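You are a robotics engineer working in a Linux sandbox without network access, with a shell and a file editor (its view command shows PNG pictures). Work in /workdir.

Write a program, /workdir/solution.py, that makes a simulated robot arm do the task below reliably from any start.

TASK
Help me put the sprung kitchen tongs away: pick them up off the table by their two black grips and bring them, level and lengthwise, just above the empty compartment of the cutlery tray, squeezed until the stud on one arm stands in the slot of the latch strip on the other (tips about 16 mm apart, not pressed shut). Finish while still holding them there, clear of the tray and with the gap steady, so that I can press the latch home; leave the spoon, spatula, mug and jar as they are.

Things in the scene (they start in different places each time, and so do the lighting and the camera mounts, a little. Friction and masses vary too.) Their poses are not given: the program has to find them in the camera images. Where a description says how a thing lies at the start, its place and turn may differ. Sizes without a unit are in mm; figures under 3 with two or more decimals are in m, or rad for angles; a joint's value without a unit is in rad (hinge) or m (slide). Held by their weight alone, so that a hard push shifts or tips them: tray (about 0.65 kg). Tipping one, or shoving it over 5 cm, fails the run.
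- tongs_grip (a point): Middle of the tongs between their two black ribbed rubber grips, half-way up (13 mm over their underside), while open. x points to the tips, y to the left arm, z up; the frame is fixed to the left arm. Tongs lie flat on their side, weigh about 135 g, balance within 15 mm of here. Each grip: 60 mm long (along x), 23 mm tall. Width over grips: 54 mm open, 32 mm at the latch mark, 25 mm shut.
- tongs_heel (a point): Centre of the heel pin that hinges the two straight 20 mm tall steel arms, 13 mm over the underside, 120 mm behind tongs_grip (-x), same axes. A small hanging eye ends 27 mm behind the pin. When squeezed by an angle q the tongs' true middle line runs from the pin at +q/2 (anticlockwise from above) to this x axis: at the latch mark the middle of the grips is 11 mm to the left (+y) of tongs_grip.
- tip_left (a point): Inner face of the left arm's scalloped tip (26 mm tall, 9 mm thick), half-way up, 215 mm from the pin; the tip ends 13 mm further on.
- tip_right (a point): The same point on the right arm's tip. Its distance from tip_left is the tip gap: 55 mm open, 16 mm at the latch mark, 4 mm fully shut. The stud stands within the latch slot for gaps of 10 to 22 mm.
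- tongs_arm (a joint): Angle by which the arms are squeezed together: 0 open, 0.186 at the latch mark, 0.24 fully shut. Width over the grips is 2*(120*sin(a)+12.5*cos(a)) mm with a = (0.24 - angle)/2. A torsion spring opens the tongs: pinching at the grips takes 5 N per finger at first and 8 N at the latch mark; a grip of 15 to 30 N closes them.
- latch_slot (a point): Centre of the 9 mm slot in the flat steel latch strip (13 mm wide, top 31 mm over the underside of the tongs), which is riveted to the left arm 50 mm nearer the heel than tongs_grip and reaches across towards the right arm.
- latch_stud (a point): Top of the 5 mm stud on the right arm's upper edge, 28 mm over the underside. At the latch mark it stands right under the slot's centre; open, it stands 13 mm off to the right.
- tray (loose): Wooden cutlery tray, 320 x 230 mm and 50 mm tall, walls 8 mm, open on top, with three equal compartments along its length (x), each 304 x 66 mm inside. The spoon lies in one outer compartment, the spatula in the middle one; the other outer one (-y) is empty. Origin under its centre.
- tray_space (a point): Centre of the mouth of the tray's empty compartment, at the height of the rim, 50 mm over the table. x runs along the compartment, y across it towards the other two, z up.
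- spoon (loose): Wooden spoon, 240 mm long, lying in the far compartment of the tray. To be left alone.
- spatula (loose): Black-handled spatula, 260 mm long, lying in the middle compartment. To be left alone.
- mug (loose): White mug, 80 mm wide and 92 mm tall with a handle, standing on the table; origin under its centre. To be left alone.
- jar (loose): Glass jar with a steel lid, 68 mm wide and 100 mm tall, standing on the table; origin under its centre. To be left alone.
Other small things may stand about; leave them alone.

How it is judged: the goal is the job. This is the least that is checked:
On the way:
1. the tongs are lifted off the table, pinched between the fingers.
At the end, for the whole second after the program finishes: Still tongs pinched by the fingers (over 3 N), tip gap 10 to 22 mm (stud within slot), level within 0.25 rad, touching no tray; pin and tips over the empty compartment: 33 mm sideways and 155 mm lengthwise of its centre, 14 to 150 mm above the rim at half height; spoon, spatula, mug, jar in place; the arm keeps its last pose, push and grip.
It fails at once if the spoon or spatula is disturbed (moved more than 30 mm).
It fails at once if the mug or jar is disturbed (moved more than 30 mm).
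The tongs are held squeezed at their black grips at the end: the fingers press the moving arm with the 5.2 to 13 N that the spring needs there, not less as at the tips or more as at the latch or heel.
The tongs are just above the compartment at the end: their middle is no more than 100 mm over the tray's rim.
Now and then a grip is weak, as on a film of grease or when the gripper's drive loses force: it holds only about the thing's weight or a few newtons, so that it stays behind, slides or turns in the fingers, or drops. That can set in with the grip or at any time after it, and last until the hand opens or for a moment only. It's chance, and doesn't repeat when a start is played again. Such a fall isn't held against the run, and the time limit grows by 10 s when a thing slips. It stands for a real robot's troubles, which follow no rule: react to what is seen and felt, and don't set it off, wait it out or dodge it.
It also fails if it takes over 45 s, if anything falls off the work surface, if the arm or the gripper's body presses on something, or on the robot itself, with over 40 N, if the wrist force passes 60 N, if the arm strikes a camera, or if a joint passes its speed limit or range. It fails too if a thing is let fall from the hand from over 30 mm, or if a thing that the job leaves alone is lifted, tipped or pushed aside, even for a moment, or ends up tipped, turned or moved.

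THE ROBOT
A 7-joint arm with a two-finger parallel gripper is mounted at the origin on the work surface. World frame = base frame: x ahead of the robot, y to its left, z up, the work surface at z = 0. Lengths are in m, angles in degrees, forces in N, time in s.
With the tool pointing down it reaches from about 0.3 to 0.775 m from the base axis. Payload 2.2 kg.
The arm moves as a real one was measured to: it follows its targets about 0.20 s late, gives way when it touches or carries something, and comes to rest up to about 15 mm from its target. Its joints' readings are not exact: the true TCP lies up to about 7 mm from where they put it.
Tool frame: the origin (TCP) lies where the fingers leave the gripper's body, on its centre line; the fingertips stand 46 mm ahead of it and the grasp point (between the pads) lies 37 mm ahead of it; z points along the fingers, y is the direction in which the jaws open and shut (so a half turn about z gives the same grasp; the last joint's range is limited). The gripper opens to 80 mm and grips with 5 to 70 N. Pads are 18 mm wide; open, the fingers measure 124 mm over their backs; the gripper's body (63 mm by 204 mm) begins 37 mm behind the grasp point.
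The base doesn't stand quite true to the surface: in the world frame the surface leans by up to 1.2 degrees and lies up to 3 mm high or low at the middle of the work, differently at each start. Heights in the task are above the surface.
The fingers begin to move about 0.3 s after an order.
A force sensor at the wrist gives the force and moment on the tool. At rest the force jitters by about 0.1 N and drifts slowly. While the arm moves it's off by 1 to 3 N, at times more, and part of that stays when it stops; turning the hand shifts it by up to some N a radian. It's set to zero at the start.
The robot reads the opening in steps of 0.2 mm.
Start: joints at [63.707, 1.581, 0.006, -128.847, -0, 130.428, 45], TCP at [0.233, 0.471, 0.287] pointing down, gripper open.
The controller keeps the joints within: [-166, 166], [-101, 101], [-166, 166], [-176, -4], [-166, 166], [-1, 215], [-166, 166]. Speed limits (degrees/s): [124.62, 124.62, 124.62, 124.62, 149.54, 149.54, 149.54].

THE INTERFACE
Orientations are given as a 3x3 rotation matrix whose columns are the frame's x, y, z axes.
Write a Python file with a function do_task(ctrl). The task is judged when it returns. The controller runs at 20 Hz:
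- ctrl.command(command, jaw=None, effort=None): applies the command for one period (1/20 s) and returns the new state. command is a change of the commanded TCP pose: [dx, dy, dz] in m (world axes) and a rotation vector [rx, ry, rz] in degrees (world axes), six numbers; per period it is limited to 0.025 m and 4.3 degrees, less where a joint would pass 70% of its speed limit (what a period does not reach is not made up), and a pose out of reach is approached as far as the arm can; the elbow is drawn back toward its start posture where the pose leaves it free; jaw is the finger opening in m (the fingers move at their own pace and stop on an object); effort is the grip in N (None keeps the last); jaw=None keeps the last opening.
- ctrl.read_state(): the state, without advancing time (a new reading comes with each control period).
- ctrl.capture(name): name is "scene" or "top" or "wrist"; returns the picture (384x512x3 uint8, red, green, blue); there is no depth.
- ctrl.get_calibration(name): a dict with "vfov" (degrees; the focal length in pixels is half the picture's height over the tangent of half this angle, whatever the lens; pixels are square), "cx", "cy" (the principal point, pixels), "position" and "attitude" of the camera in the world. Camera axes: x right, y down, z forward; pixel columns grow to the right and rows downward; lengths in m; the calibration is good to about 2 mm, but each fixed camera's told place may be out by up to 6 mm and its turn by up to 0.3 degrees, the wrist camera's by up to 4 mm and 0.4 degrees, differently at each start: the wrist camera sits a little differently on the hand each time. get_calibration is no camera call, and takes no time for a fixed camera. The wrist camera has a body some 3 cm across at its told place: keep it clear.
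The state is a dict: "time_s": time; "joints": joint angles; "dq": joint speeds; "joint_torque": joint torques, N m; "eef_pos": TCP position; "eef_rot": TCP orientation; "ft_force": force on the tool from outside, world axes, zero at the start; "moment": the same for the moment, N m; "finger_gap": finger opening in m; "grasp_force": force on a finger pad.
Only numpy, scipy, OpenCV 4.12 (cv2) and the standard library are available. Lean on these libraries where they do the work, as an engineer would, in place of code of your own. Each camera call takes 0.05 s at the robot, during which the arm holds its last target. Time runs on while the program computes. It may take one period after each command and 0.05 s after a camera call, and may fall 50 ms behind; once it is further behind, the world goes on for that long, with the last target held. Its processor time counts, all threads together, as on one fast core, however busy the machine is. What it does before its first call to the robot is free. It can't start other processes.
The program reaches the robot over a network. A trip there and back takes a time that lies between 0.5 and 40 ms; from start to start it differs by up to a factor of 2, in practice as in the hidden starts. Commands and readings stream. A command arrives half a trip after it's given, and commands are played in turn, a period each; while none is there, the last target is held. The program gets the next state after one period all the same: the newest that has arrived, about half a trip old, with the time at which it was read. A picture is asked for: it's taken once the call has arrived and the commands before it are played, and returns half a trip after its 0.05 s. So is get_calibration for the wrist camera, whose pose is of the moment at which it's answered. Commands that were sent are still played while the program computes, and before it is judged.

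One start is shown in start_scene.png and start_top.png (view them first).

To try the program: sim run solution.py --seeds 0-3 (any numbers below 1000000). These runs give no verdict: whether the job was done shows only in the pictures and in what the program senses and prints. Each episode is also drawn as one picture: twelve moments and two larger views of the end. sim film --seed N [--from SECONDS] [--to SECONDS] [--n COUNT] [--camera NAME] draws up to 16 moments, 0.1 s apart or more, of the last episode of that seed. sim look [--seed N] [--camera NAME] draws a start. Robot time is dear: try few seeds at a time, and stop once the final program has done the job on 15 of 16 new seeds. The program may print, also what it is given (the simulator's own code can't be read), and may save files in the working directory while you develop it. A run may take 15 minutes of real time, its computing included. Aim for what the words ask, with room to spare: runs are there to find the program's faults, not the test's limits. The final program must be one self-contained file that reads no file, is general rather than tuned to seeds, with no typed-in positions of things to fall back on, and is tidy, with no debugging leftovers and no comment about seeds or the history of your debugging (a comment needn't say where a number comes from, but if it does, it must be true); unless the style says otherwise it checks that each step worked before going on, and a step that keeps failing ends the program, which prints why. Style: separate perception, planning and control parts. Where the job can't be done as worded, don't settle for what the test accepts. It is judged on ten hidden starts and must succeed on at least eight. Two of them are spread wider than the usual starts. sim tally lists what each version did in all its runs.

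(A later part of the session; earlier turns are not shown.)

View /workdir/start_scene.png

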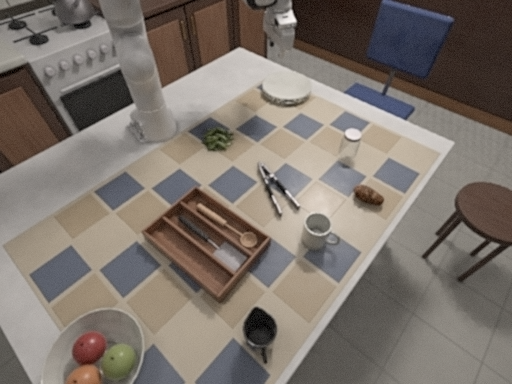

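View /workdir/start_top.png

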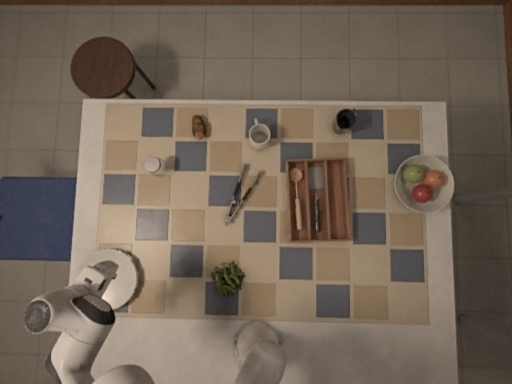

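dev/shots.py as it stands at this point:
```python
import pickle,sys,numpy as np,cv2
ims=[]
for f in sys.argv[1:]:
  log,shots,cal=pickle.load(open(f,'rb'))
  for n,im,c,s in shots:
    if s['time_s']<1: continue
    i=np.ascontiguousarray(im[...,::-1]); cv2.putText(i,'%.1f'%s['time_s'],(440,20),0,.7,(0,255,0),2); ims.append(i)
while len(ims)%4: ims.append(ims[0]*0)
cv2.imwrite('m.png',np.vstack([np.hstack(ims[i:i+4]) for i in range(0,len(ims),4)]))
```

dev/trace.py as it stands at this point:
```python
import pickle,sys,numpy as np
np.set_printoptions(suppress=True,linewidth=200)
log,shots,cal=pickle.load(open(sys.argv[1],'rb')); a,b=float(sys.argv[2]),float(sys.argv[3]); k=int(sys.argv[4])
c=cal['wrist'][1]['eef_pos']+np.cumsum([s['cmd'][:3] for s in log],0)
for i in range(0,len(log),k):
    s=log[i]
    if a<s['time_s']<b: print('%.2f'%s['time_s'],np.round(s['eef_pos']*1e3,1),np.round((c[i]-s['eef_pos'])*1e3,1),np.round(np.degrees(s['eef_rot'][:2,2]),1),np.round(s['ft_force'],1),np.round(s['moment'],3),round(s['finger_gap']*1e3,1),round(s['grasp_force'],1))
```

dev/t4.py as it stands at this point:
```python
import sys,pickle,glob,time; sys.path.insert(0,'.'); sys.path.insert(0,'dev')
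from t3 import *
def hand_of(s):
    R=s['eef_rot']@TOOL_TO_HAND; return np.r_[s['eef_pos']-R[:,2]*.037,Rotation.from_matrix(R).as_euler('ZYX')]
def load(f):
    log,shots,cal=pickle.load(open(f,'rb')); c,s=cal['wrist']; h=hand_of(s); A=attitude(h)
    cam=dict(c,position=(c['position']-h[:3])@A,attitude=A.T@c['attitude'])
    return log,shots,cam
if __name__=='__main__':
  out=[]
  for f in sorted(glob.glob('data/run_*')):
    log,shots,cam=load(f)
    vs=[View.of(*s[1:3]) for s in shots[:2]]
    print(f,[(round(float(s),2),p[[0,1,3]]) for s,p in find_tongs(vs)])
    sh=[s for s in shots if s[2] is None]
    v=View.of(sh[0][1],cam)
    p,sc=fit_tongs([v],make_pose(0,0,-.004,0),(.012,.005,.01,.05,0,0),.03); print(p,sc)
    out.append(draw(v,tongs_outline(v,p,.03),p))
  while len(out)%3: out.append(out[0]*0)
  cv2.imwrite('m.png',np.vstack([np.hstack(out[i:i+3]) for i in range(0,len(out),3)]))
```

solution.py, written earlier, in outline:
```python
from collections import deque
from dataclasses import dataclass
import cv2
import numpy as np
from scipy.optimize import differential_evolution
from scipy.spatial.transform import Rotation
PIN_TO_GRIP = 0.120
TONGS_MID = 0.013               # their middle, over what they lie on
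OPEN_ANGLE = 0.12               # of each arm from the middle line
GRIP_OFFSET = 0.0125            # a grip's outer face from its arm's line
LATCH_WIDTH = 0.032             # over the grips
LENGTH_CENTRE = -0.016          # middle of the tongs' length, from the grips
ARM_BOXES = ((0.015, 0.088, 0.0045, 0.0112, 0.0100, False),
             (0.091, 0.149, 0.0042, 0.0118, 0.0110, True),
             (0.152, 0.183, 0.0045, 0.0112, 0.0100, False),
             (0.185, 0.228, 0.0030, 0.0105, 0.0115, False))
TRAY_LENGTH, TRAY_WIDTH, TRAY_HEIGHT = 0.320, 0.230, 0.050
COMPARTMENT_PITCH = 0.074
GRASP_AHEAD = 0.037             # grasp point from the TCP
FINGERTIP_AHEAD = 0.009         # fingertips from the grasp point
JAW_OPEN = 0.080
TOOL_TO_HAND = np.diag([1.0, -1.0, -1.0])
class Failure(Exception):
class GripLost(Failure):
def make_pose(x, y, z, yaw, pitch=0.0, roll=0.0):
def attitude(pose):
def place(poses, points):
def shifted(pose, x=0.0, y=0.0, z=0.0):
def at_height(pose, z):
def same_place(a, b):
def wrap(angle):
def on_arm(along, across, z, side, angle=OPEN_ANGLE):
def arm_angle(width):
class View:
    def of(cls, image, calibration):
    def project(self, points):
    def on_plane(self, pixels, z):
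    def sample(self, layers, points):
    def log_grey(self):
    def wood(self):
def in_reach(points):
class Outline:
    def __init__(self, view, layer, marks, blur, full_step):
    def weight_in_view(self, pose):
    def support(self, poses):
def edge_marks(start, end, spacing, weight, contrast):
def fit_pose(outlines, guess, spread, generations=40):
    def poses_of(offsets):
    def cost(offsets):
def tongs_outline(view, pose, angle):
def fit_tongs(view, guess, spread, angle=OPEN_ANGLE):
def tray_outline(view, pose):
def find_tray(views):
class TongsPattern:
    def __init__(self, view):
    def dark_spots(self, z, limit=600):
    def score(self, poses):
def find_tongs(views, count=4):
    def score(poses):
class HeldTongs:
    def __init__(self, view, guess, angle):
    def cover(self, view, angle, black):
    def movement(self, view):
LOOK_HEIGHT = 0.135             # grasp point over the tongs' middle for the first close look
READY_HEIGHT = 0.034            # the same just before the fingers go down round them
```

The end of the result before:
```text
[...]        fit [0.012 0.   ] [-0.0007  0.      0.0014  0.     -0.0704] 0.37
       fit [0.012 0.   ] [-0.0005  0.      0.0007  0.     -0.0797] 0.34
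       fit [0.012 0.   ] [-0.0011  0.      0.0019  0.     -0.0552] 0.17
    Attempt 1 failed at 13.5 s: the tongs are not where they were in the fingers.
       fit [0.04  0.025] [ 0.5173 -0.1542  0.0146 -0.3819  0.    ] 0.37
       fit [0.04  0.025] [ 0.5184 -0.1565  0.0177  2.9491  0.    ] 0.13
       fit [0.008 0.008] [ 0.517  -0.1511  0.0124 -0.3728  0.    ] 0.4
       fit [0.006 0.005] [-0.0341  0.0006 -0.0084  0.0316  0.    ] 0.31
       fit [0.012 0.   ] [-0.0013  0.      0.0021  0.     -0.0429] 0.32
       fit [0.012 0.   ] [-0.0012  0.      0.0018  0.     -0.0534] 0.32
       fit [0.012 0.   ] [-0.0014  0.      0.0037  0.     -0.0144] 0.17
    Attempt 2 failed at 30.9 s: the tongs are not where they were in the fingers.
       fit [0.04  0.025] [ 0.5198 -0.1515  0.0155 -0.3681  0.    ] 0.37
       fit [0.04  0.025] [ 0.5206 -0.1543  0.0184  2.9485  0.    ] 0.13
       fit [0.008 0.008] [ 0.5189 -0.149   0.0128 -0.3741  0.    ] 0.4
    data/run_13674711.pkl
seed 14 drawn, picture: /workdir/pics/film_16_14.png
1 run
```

```bash
cd /workdir; python3 dev/shots.py data/run_13674711.pkl; python3 dev/trace.py data/run_13674711.pkl 9 31 5
```

View /workdir/m.png

View /workdir/pics/film_15_13.png

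```text
9.09 [ 543.  -164.3   51.5] [-1.4  0.3  8.9] [ 0.1 -0.2] [-0.1  0.6 -0.5] [ 0.033 -0.01   0.001] 80.0 0.0
9.34 [ 544.2 -164.5   53.9] [-2.6  0.5  6.5] [ 0.4 -0.2] [0.1 0.4 0. ] [ 0.028 -0.01   0.005] 80.0 0.0
9.59 [ 544.2 -164.6   54. ] [-2.6  0.5  6.5] [ 0.4 -0.2] [-0.3  0.3 -0.1] [ 0.051 -0.005  0.006] 74.6 0.0
9.84 [ 544.3 -164.4   54. ] [-2.7  0.3  6.5] [ 0.4 -0.2] [-0.1  0.6  0. ] [ 0.106 -0.04   0.024] 50.2 5.0
10.09 [ 544.5 -163.9   54. ] [-2.8 -0.1  6.4] [ 0.4 -0.2] [-0.3  0.5 -0. ] [ 0.092 -0.028  0.017] 32.6 6.8
10.40 [ 544.4 -164.    54. ] [-3.2 -0.1  6.7] [ 0.4 -0.2] [-0.3  0.4  0.1] [ 0.097 -0.026  0.032] 32.1 6.8
10.65 [ 544.8 -164.5   55. ] [-3.9  0.4 25.1] [ 0.5 -0.2] [-0.3  0.5 -1.8] [0.031 0.038 0.021] 32.1 6.7
10.90 [ 547.9 -165.8   69.7] [-7.   1.7 15.7] [ 1.1 -0.4] [-0.3  1.2 -0.6] [ 0.013 -0.054  0.005] 32.1 6.5
11.21 [ 546.7 -165.3   77. ] [-6.5  1.4  8.8] [ 1.1 -0.4] [ 0.1  0.2 -1.9] [ 0.004 -0.028  0.011] 32.1 6.5
11.46 [ 544.9 -164.9   77.2] [-6.1  1.2 31.7] [ 0.7 -0.2] [-0.4  0.2 -2.3] [ 0.008 -0.022  0.006] 32.1 6.5
11.71 [ 547.8 -165.3  103. ] [-8.9  1.7 59. ] [ 0.5 -0. ] [ 0.9  0.3 -2.2] [-0.019 -0.047  0.002] 32.1 6.5
11.96 [ 551.4 -165.8  159.3] [-12.5   2.1  33.8] [0.6 0.2] [ 1.1  0.4 -0.5] [-0.038 -0.076 -0.006] 32.1 6.5
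12.27 [ 546.8 -164.8  190.2] [-8.9  4.   3.7] [0.9 0.2] [ 0.1  0.6 -0.9] [-0.02  -0.033  0.004] 32.1 6.5
12.52 [ 543.2 -157.5  185.4] [-7.9 32.   8.5] [0.2 0.4] [ 0.9 -1.7 -0.8] [-0.132 -0.044  0.002] 32.1 6.5
12.77 [ 542.2 -114.7  182.9] [-12.2  63.1  11. ] [-0.7  0.7] [ 2.4  0.7 -0.5] [-0.181 -0.087 -0.003] 32.1 6.5
13.02 [538.1 -30.7 184.4] [-13.8  57.1   9.5] [-1.1  0.9] [-1.6  2.4 -3.2] [-0.003 -0.133 -0.004] 32.1 6.5
13.27 [529.1  46.  186.1] [-7.9 24.6  7.8] [-1.1  0.7] [ 0.4  0.8 -1.8] [ 0.127 -0.092  0.013] 32.1 6.5
13.58 [524.   80.3 186.7] [-3.3 -3.4  7.2] [-1.1  0.5] [-0.   0.3 -1.3] [ 0.062 -0.087 -0.005] 32.1 6.5
13.83 [524.4  78.8 186.7] [-3.1 -9.6  7.3] [-1.   0.5] [ 0.3 -0.1 -1.9] [ 0.03  -0.102 -0.   ] 32.1 6.5
14.08 [526.1  64.3 186. ] [ -1.2 -39.5   8. ] [-0.7  0.1] [ 0.8  2.1 -2.1] [ 0.149 -0.068  0.01 ] 23.5 28.0
14.33 [530.   10.9 185.9] [  1.4 -64.3   8.1] [-0.6 -0.7] [ 0.5  1.5 -3.5] [ 0.157 -0.122 -0.01 ] 23.5 28.0
14.58 [528.4 -75.1 188.8] [  9.1 -52.2   5.2] [-0.3 -1.5] [-2.4 -1.6 -5. ] [-0.02  -0.066 -0.004] 23.5 28.0
14.83 [ 529.5 -142.6  193.7] [ 10.9 -19.9   0.3] [ 0.6 -1.8] [ 0.3  0.1 -1.2] [-0.095 -0.033  0.007] 23.5 28.0
15.08 [ 532.9 -166.4  191.5] [7.7 1.1 1.8] [ 0.6 -1.8] [ 0.8 -1.  -0.9] [-0.021 -0.045 -0.006] 23.5 28.0
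15.33 [ 535.2 -166.1  187.7] [  8.1   1.3 -16.2] [ 0.4 -1.5] [ 1.1  0.6 -1.1] [ 0.039 -0.072 -0.007] 23.5 28.0
15.58 [ 534.4 -163.6  165.6] [  9.   -1.1 -39.4] [-0.5 -1.1] [ 0.5 -0.4 -0.3] [ 0.028 -0.072  0.   ] 23.5 28.0
15.83 [ 532.9 -162.6  119.9] [ 10.4  -2.1 -31.8] [-0.8 -1. ] [-0.4  1.4 -1.7] [ 0.024 -0.091 -0.002] 23.5 28.0
16.08 [ 532.7 -163.    83.1] [10.6 -1.7 -4.3] [-1.1 -1. ] [-0.6  0.2 -2.6] [ 0.03  -0.096 -0.002] 23.5 28.0
16.33 [ 535.5 -163.9   75.8] [ 7.8 -0.8  3. ] [-1.  -0.9] [-0.2  0.1 -1.8] [ 0.024 -0.117  0.017] 23.5 28.0
16.58 [ 537.5 -164.1   77. ] [ 9.6 -0.8 -2.3] [-0.8 -0.9] [-0.4  0.5 -1.6] [ 0.015 -0.075  0.015] 23.5 28.0
16.83 [ 540.2 -163.9   75. ] [10.5 -1.3 -5.2] [-0.4 -0.4] [-0.7 -0.2 -0.8] [ 0.014 -0.087 -0.002] 23.5 28.0
17.08 [ 543.  -164.5   69.5] [ 9.3 -1.  -4.7] [-0.1 -0.1] [-0.3  0.2 -1.6] [-0.001 -0.067  0.   ] 23.5 28.0
17.33 [ 544.3 -164.8   64.4] [ 8.1 -0.6 -4.6] [-0.   0.1] [-0.2  0.5 -1. ] [0.019 0.084 0.029] 23.5 28.0
17.58 [ 544.8 -165.    60.8] [ 7.2 -0.2 -6.1] [0.  0.1] [-0.2 -0.7  0. ] [0.033 0.145 0.019] 23.5 28.0
17.83 [ 545.  -164.9   57.4] [ 6.3  0.  -7.6] [0.1 0.1] [-0.1  0.   1.2] [0.106 0.166 0.002] 23.5 28.0
18.08 [ 544.9 -164.3   54. ] [ 5.8 -0.5 -8.2] [0.1 0.1] [-0.4  0.3  3.7] [0.116 0.431 0.056] 23.5 28.0
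18.33 [ 544.9 -164.3   54. ] [ 5.8 -0.4 -8.2] [0.1 0.1] [-0.8 -0.   4. ] [0.104 0.464 0.055] 23.5 28.0
18.58 [ 546.2 -162.9   54. ] [ 4.5 -1.9 -8.2] [0.4 0.1] [-0.   0.9  3.3] [0.123 0.09  0.046] 43.5 4.7
18.83 [ 545.8 -162.8   52.6] [ 4.9 -2.  -6.8] [0.4 0.2] [-0.1  0.1 -0. ] [ 0.048  0.006 -0.015] 68.4 0.0
19.08 [ 545.4 -162.3   50.3] [ 5.3 -2.5 -4.5] [0.4 0.3] [-0.9  1.1  2.1] [ 0.12   0.238 -0.051] 80.0 1.2
19.33 [ 545.5 -162.2   50.3] [ 4.8 -3.2 -6.2] [0.4 0.3] [-0.7  1.1  2.4] [ 0.14   0.174 -0.062] 80.0 1.3
19.58 [ 545.6 -162.3   50.4] [ 4.5 -3.4 22.1] [0.4 0.3] [-1.2  0.9  0.6] [ 0.118  0.184 -0.043] 80.0 0.4
19.83 [ 551.6 -165.9   70.5] [-1.5  0.2 64.2] [1.2 0.1] [-0.2  1.3 -1.7] [ 0.017  0.044 -0.002] 80.0 0.0
20.08 [ 559.9 -168.   134.9] [-9.8  2.4 46.5] [1.5 0.2] [1.1 1.  0.1] [-0.012  0.012  0.   ] 80.0 0.0
20.33 [ 560.2 -167.8  182.9] [-10.5   2.2   5.9] [1.8 0.3] [ 1.1 -0.5  1.1] [0.021 0.023 0.004] 80.0 0.0
20.58 [ 553.5 -165.8  184.4] [-20.7   4.9   3.8] [1.3 0.5] [ 1.5  0.3 -0.5] [-0.012  0.003 -0.004] 80.0 0.0
20.83 [ 539.6 -161.7  179.7] [-14.5   2.2  11.8] [0.1 0.8] [ 0.   0.2 -0. ] [-0.008  0.005 -0.001] 80.0 0.0
21.08 [ 533.  -160.   184.6] [-9.4  0.2 10.1] [0.1 0.6] [ 0.1  0.3 -0.2] [ 0.011  0.015 -0.001] 80.0 0.0
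21.33 [ 531.2 -159.9  188.5] [-6.3 -0.8  6.1] [0.2 0.2] [ 0.1 -0.   0.1] [-0.002  0.012 -0.004] 80.0 0.0
21.88 [ 531.1 -160.   188.6] [-3.8 -1.6 -8.5] [ 0.2 -0. ] [ 0.3  0.  -0.1] [ 0.012 -0.006 -0.005] 80.0 0.0
22.12 [ 528.3 -159.2  176.6] [  3.3  -3.9 -43.7] [-0.5  0.1] [-0.1  0.8  0.6] [ 0.016  0.014 -0.003] 80.0 0.0
22.38 [ 526.8 -159.5  130. ] [  8.1  -4.9 -33.5] [-0.7  0.1] [ 0.1 -0.6  1.1] [ 0.027 -0.024  0.002] 80.0 0.0
22.62 [ 526.1 -159.7   94. ] [ 9.1 -4.8 -1.1] [-1.1  0.2] [ 0.4 -0.3 -1.3] [0.034 0.    0.003] 80.0 0.0
22.88 [ 531.7 -161.4   92.3] [13.5 -5.9 -3.5] [-0.8  0.1] [ 0.4  0.2 -0.4] [ 0.019 -0.025  0.004] 80.0 0.0
23.12 [ 539.8 -163.9   92.1] [10.6 -4.9 -8. ] [-0.2 -0.1] [-0.5  1.   0.5] [ 0.03  -0.018  0.002] 80.0 0.0
23.38 [ 544.1 -165.2   86.3] [ 7.3 -3.7 -5. ] [-0.  -0.2] [ 0.  -0.4  0.5] [ 0.031 -0.014  0.003] 80.0 0.0
23.77 [ 545.2 -165.5   82.9] [ 5.3 -2.7 -1.3] [-0.1 -0.2] [0.1 0.  0.1] [ 0.042 -0.006  0.007] 80.0 0.0
24.02 [ 545.2 -165.5   82.2] [ 3.8  1.2 -6.1] [-0.  -0.2] [-0.2 -0.   0.1] [ 0.017 -0.015  0.006] 80.0 0.0
24.27 [ 544.7 -164.1   77.5] [ 3.   2.1 -6.4] [-0.  -0.1] [0.1 0.3 0.1] [ 0.031 -0.009 -0.018] 80.0 0.0
24.52 [ 544.3 -162.1   72.2] [ 2.5  1.4 -6.1] [-0.  -0.1] [-0.1  0.3  0.5] [ 0.023  0.012 -0.002] 80.0 0.0
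24.77 [ 543.6 -161.1   67.2] [ 2.6  0.6 -6.1] [-0. -0.] [-0.3  0.5 -0.1] [ 0.036 -0.001  0.006] 80.0 0.0
25.02 [ 542.7 -160.8   62.3] [ 3.4  0.1 -6.2] [-0. -0.] [ 0.5  0.7 -0.2] [ 0.022 -0.006 -0.004] 80.0 0.0
25.27 [ 541.7 -160.5   57.5] [ 4.9 -0.5 -6.4] [-0. -0.] [ 0.5  0.4 -0.4] [ 0.029 -0.008 -0.002] 80.0 0.0
25.52 [ 540.7 -160.2   52.8] [ 7.1 -1.4 -6.6] [-0. -0.] [-0.2  0.2 -0.6] [ 0.03  -0.002  0.009] 80.0 0.0
25.77 [ 541.  -160.4   49.9] [ 8.3 -1.9 -8.7] [-0. -0.] [-3.4  1.2  4.5] [-0.003  0.788 -0.156] 80.0 2.3
26.02 [ 541.  -160.4   49.8] [ 3.7 -1.1  1.3] [-0. -0.] [-3.6  1.1  5.4] [-0.025  0.8   -0.156] 80.0 2.7
26.27 [ 541.1 -160.4   50. ] [ 2.2 -0.8  8.1] [ 0. -0.] [ 0.2  0.3 -0.1] [0.035 0.006 0.007] 80.0 0.0
26.52 [ 542.2 -160.7   52.2] [ 0.8 -0.4  7.9] [ 0.2 -0.1] [-0.4  0.5  0.1] [ 0.042 -0.008 -0.011] 80.0 0.0
26.77 [ 543.  -160.9   54. ] [ 0.  -0.2  6.1] [ 0.4 -0.2] [0.1 0.  0.1] [ 0.017  0.004 -0.009] 80.0 0.0
27.02 [ 543.  -160.9   54. ] [ 0.  -0.2  6.1] [ 0.4 -0.2] [-0.1  0.1 -0.2] [ 0.03   0.001 -0.006] 69.9 0.0
27.27 [ 543.  -160.9   54.1] [-0.  -0.2  6.1] [ 0.4 -0.2] [ 0.1  0.3 -0. ] [ 0.113 -0.03   0.013] 45.4 5.5
27.52 [ 543.1 -160.9   54.1] [-0.  -0.2  6. ] [ 0.4 -0.2] [ 0.3  0.5 -0.1] [ 0.099 -0.03   0.011] 32.3 6.9
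27.89 [ 543.1 -160.9   54.1] [-0.  -0.3  7.8] [ 0.4 -0.2] [0.2 0.5 0.1] [ 0.098 -0.041  0.02 ] 32.1 6.9
28.14 [ 544.2 -161.3   56.7] [-1.2  0.1 26.5] [ 0.7 -0.2] [ 0.   0.1 -2.1] [0.008 0.012 0.006] 32.1 6.7
28.39 [ 548.7 -162.6   72.8] [-5.7  1.4 12.3] [ 1.1 -0.4] [-1.   0.4 -1.8] [ 0.003 -0.057  0.002] 32.1 6.5
28.70 [ 548.3 -162.4   76.6] [-6.8  1.6 10.2] [ 1.1 -0.4] [-0.2  0.1 -1.2] [ 0.015 -0.018  0.005] 32.1 6.5
28.95 [ 546.9 -162.    78.9] [-6.1  1.3 39.2] [ 0.6 -0.2] [-1.1 -0.1 -2.8] [ 0.005 -0.018 -0.008] 32.1 6.5
29.20 [ 550.7 -163.   112.9] [-9.8  2.3 58.4] [ 0.4 -0.1] [ 1.  -1.1 -0.9] [-0.015 -0.055  0.013] 32.1 6.5
29.45 [ 552.9 -163.5  169. ] [-12.1   2.8  24.8] [ 0.6 -0.1] [ 0.9 -0.6 -0.7] [-0.01  -0.066  0.005] 32.1 6.5
29.76 [ 547.7 -161.9  189.3] [-8.2  7.5  4.3] [ 0.7 -0.1] [ 0.2  0.1 -1.5] [-0.018 -0.051 -0.009] 32.1 6.5
30.01 [ 544.6 -151.   184.3] [-8.5 40.1  9.3] [-0.   0.3] [-0.8 -0.5 -3.2] [-0.176 -0.052 -0.006] 32.1 6.5
30.26 [543.5 -97.2 182.8] [-13.4  63.   10.8] [-0.8  0.9] [-0.9 -1.7 -2.7] [-0.144 -0.09   0.013] 32.1 6.5
30.51 [537.7 -11.9 184.5] [-13.2  50.2   9.1] [-1.1  1. ] [ 0.6 -1.  -0.7] [ 0.027 -0.104  0.01 ] 32.1 6.5
30.76 [528.4  56.1 186.1] [-6.7 16.9  7.5] [-1.2  0.8] [ 1.7  0.7 -2.7] [ 0.124 -0.073 -0.007] 32.1 6.5
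```

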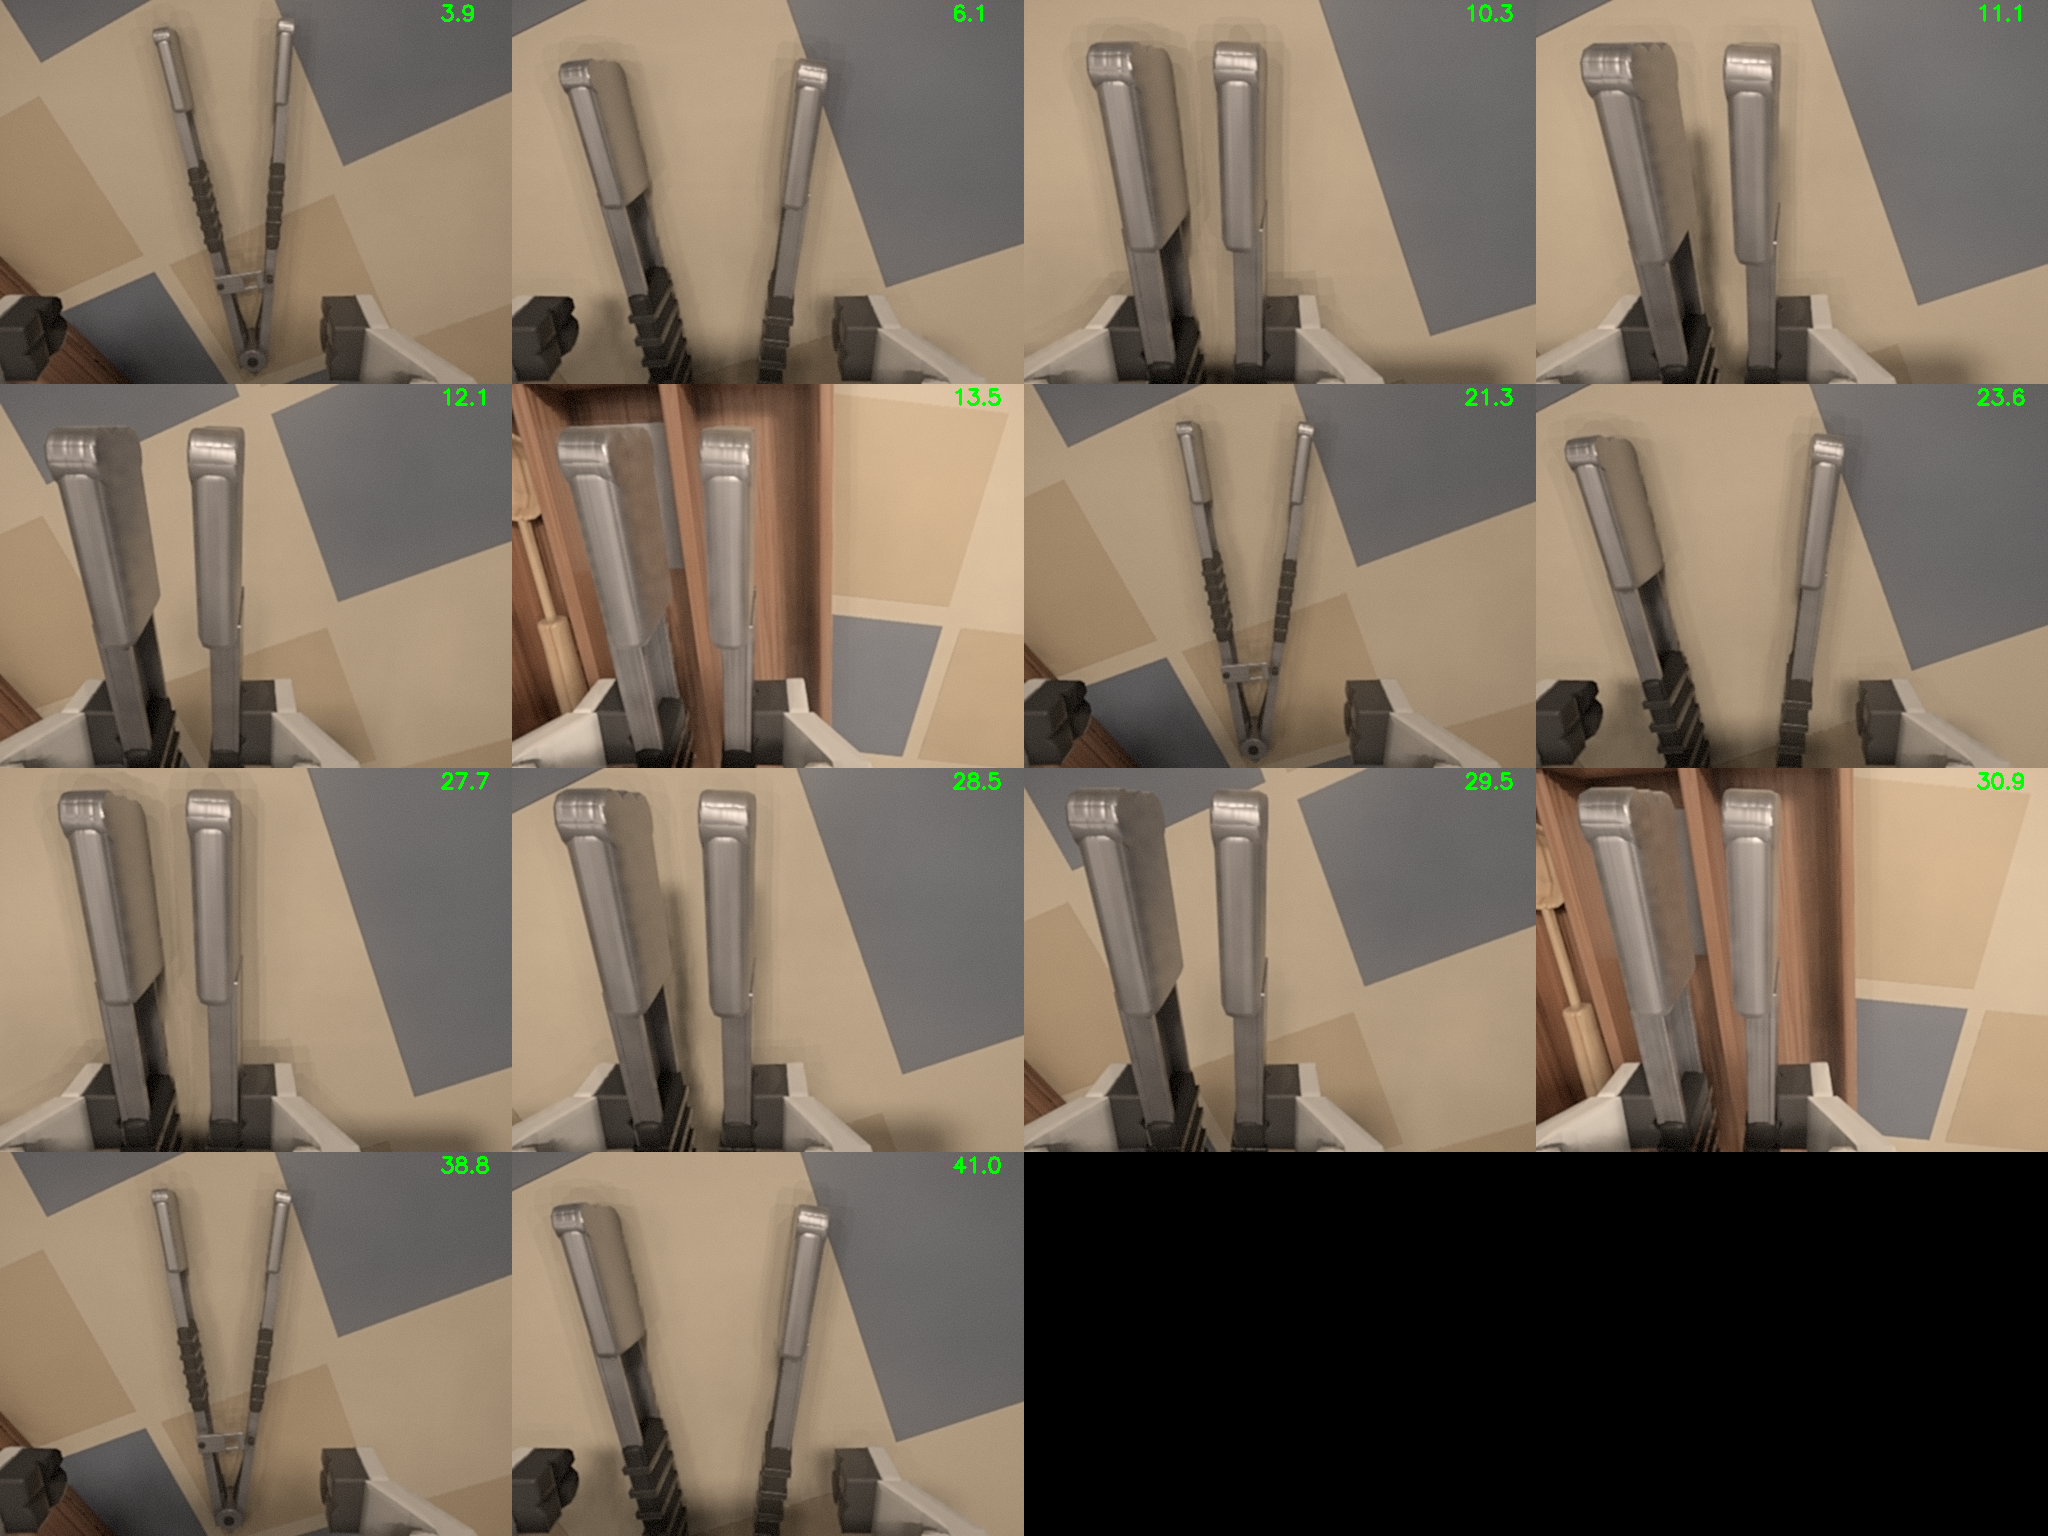

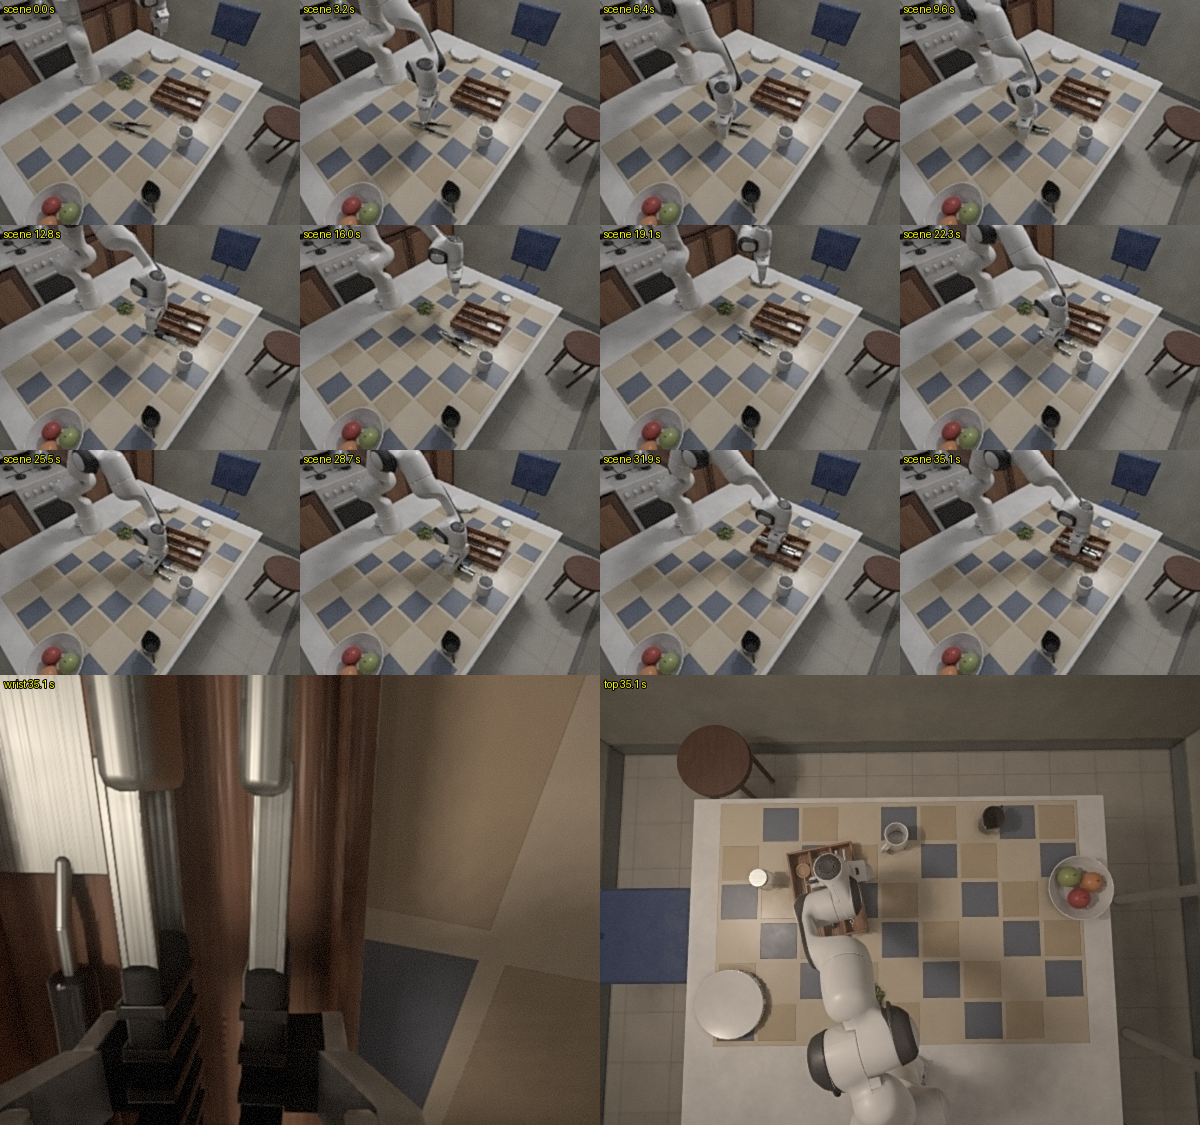

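```bash
cd /workdir; cat > dev/t5.py <<'E'
import sys; sys.path.insert(0,'dev')
from t4 import *
import solution as S
def warp(v,held,move):
    P=np.array([[0,-.02,0],[0,.02,0],[.06,.02,0],[.06,-.02,0]])+[0,0,held.pose[2]+.011]
    H=cv2.getPerspectiveTransform(v.project(P).astype('f'),v.project(place(move,P)).astype('f'))
    return View(cv2.warpPerspective(v.image,H,(512,384),borderMode=cv2.BORDER_REPLICATE),v.focal,v.centre,v.position,v.axes)
sets=[]
for f in sorted(glob.glob('data/run_*')):
    log,shots,cam=load(f); cur=None
    for s in shots:
        if s[2] is None:
            if s[3]['eef_pos'][2]<.065: cur=[]; sets.append((f,cur))
            cur.append(View.of(s[1],cam))
for fs in (0.5,0.25,0.15):
  print(fs); pos=[]; neg=[]
  for f,vs in sets:
    off=-.034 if '13674711' in f else -.003
    h=HeldTongs(vs[0],make_pose(off,0,-.004,0),.03)
    def mv(v): return fit_pose([Outline(v,v.log_grey(),h.marks,2.0,fs)],np.zeros(6),(0.012,0,0.010,0,0.25,0),25)
    r=[mv(v) for v in vs[1:]]
    n=[mv(warp(vs[-1],h,make_pose(*m))) for m in ((0,0,0,0,.2),(0,0,0,0,-.2),(0,0,0,0,.35),(0,0,0,0,-.35),(0,0,0,0,.6),(0,0,-.014,0))]
    fl=lambda p:'*' if abs(p[4])>.09 or np.linalg.norm(p[:3])>.004 else ' '
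    print(f[9:17],len(h.marks),' '.join('%.2f/%+.2f%s'%(s,p[4],fl(p)) for p,s in r).ljust(50),'|',' '.join('%.2f%s'%(s,fl(p)) for p,s in n))
E
OMP_NUM_THREADS=1 python3 dev/t5.py
```

```text
0.5
13306801 194 0.47/-0.00  0.36/+0.00  0.44/-0.01  0.42/-0.01     | 0.40* 0.41* 0.36* 0.13* 0.19* 0.19*
13308984 182 0.44/-0.00  0.37/-0.00  0.43/-0.03  0.41/-0.02     | 0.39* 0.40* 0.36* 0.15* 0.24* 0.23*
13379466 216 0.49/-0.01  0.41/-0.02  0.45/-0.02  0.45/-0.03     | 0.41* 0.45* 0.36* 0.18* 0.24* 0.28*
13379491 202 0.40/+0.00  0.32/-0.01  0.41/-0.01  0.45/-0.01     | 0.44* 0.44* 0.39* 0.17* 0.22* 0.21*
13380900 200 0.52/+0.00  0.47/+0.00  0.49/-0.02  0.41/-0.01     | 0.41* 0.40* 0.35* 0.16* 0.22* 0.24*
13382105 189 0.57/-0.00  0.47/-0.01  0.41/+0.01  0.43/+0.01     | 0.43* 0.40* 0.36* 0.12* 0.21* 0.24*
13455518 208 0.52/-0.01  0.46/-0.01                             | 0.45* 0.45* 0.39* 0.24* 0.29* 0.30*
13455518 189 0.46/-0.00  0.38/-0.00  0.46/-0.00  0.43/-0.00     | 0.42* 0.42* 0.36* 0.20* 0.23* 0.26*
13469291 187 0.51/+0.00  0.43/+0.00  0.48/+0.01  0.44/+0.01     | 0.44* 0.42* 0.36* 0.17* 0.23* 0.30*
13501863 185 0.49/+0.00  0.39/+0.00  0.45/+0.00                 | 0.44* 0.44* 0.36* 0.18* 0.21* 0.31*
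13502951 213 0.57/+0.00  0.53/-0.01  0.40/-0.02                 | 0.39* 0.38* 0.36* 0.20* 0.27* 0.23*
13519201 183 0.41/-0.01  0.30/-0.02                             | 0.28* 0.28* 0.24* 0.01* 0.15* 0.08*
13645605 210 0.46/-0.00  0.40/-0.00                             | 0.40* 0.39* 0.35* 0.22* 0.24* 0.26*
13645605 200 0.48/+0.00  0.34/+0.00  0.44/+0.00  0.46/+0.00     | 0.44* 0.44* 0.36* 0.09* 0.25* 0.30*
13674711 95 0.36/-0.11* 0.33/-0.09* 0.16/-0.05                 | 0.15  0.17* 0.13* 0.16* 0.18* 0.15*
13674711 86 0.32/-0.05  0.32/-0.05  0.17/-0.01*                | 0.17* 0.17* 0.15* 0.10* -0.01* 0.16*
0.25
13306801 194 0.51/-0.00  0.38/+0.00  0.48/-0.00  0.46/-0.01     | 0.44* 0.45* 0.39* 0.15* 0.21* 0.19*
13308984 182 0.44/-0.00  0.36/-0.01  0.45/-0.04  0.43/-0.01     | 0.41* 0.42* 0.38* 0.15* 0.22* 0.24*
13379466 216 0.52/-0.01  0.40/-0.04  0.49/-0.02  0.46/-0.03     | 0.42* 0.47* 0.37* 0.19* 0.23* 0.28*
13379491 202 0.43/+0.00  0.34/-0.01  0.44/-0.02  0.50/-0.02     | 0.49* 0.50* 0.44* 0.17* 0.22* 0.22*
13380900 200 0.61/+0.00  0.54/+0.00  0.53/-0.03  0.46/-0.01     | 0.45* 0.44* 0.40* 0.15* 0.23* 0.26*
13382105 189 0.59/-0.01  0.46/-0.00  0.42/+0.01  0.45/+0.02     | 0.45* 0.43* 0.38* 0.09* 0.25* 0.24*
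13455518 208 0.59/-0.01  0.49/-0.00                             | 0.48* 0.49* 0.42* 0.21* 0.28* 0.29*
13455518 189 0.51/-0.00  0.40/-0.01  0.53/-0.01  0.50/-0.01     | 0.49* 0.49* 0.42* 0.18* 0.25* 0.28*
13469291 187 0.57/+0.01  0.45/+0.01  0.53/+0.02  0.49/+0.02     | 0.50* 0.47* 0.39* 0.14* 0.23* 0.34*
13501863 185 0.56/+0.00  0.40/+0.01  0.50/+0.01                 | 0.49* 0.48* 0.40* 0.17* 0.21* 0.33*
13502951 213 0.65/-0.00  0.59/-0.01  0.48/-0.03                 | 0.47* 0.47* 0.43* 0.23* 0.32* 0.27*
13519201 183 0.50/-0.01  0.36/-0.02                             | 0.34* 0.35* 0.29* 0.06* 0.19* 0.09*
13645605 210 0.53/+0.00  0.46/-0.00                             | 0.45* 0.44* 0.39* 0.22* 0.26* 0.27*
13645605 200 0.58/-0.01  0.39/+0.00  0.51/-0.00  0.54/+0.00     | 0.52* 0.53* 0.42* 0.24* 0.27* 0.35*
13674711 95 0.51/-0.10* 0.45/-0.09  0.28/-0.06                 | 0.26* 0.29* 0.23* 0.27* 0.21* 0.25*
13674711 86 0.46/-0.04  0.46/-0.06  0.30/-0.02                 | 0.29* 0.30* 0.27* 0.18* -0.03* 0.29*
0.15
13306801 194 0.49/-0.00  0.36/+0.00  0.46/-0.00  0.43/-0.01     | 0.41* 0.43* 0.36* 0.16* 0.20* 0.16*
13308984 182 0.41/-0.00  0.33/-0.01  0.42/-0.04  0.40/-0.03     | 0.38* 0.39* 0.35* 0.14* 0.18* 0.23*
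13379466 216 0.50/-0.01  0.38/-0.04  0.47/-0.02  0.43/-0.05     | 0.38* 0.45* 0.34* 0.17* 0.20* 0.26*
13379491 202 0.41/+0.00  0.32/-0.00  0.43/-0.01  0.49/-0.03     | 0.49* 0.49* 0.42* 0.14* 0.21* 0.21*
13380900 200 0.62/+0.00  0.54/-0.00  0.52/-0.03  0.44/-0.03     | 0.44* 0.43* 0.40* 0.13* 0.23* 0.24*
13382105 189 0.56/-0.01  0.43/-0.03  0.39/-0.00  0.43/-0.01     | 0.43* 0.42* 0.36* 0.07* 0.25* 0.23*
13455518 208 0.58/-0.01  0.47/-0.01                             | 0.46* 0.47* 0.40* 0.17* 0.25* 0.27*
13455518 189 0.50/-0.00  0.38/-0.00  0.53/-0.00  0.49/-0.01     | 0.49* 0.49* 0.42* 0.15* 0.23* 0.26*
13469291 187 0.58/+0.01  0.43/+0.00  0.51/+0.02  0.49/+0.02     | 0.49* 0.47* 0.37* 0.20* 0.20* 0.33*
13501863 185 0.57/+0.00  0.38/+0.00  0.48/+0.01                 | 0.48* 0.47* 0.39* 0.21* 0.18* 0.32*
13502951 213 0.64/-0.00  0.58/-0.01  0.48/-0.03                 | 0.47* 0.47* 0.42* 0.22* 0.32* 0.27*
13519201 183 0.52/-0.00  0.36/-0.03                             | 0.34* 0.35* 0.28* -0.01* 0.19* 0.08*
13645605 210 0.52/+0.00  0.45/-0.01                             | 0.45* 0.42* 0.38* 0.20* 0.26* 0.26*
13645605 200 0.59/-0.01  0.38/+0.00  0.51/-0.00  0.53/+0.00     | 0.52* 0.53* 0.42* 0.23* 0.26* 0.33*
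13674711 95 0.59/-0.11* 0.50/-0.08  0.37/-0.06                 | 0.34* 0.38* 0.29* 0.21* 0.20* 0.33*
13674711 86 0.54/-0.05  0.54/-0.05  0.40/-0.02                 | 0.39* 0.40* 0.36* 0.24* -0.04* 0.38*
```

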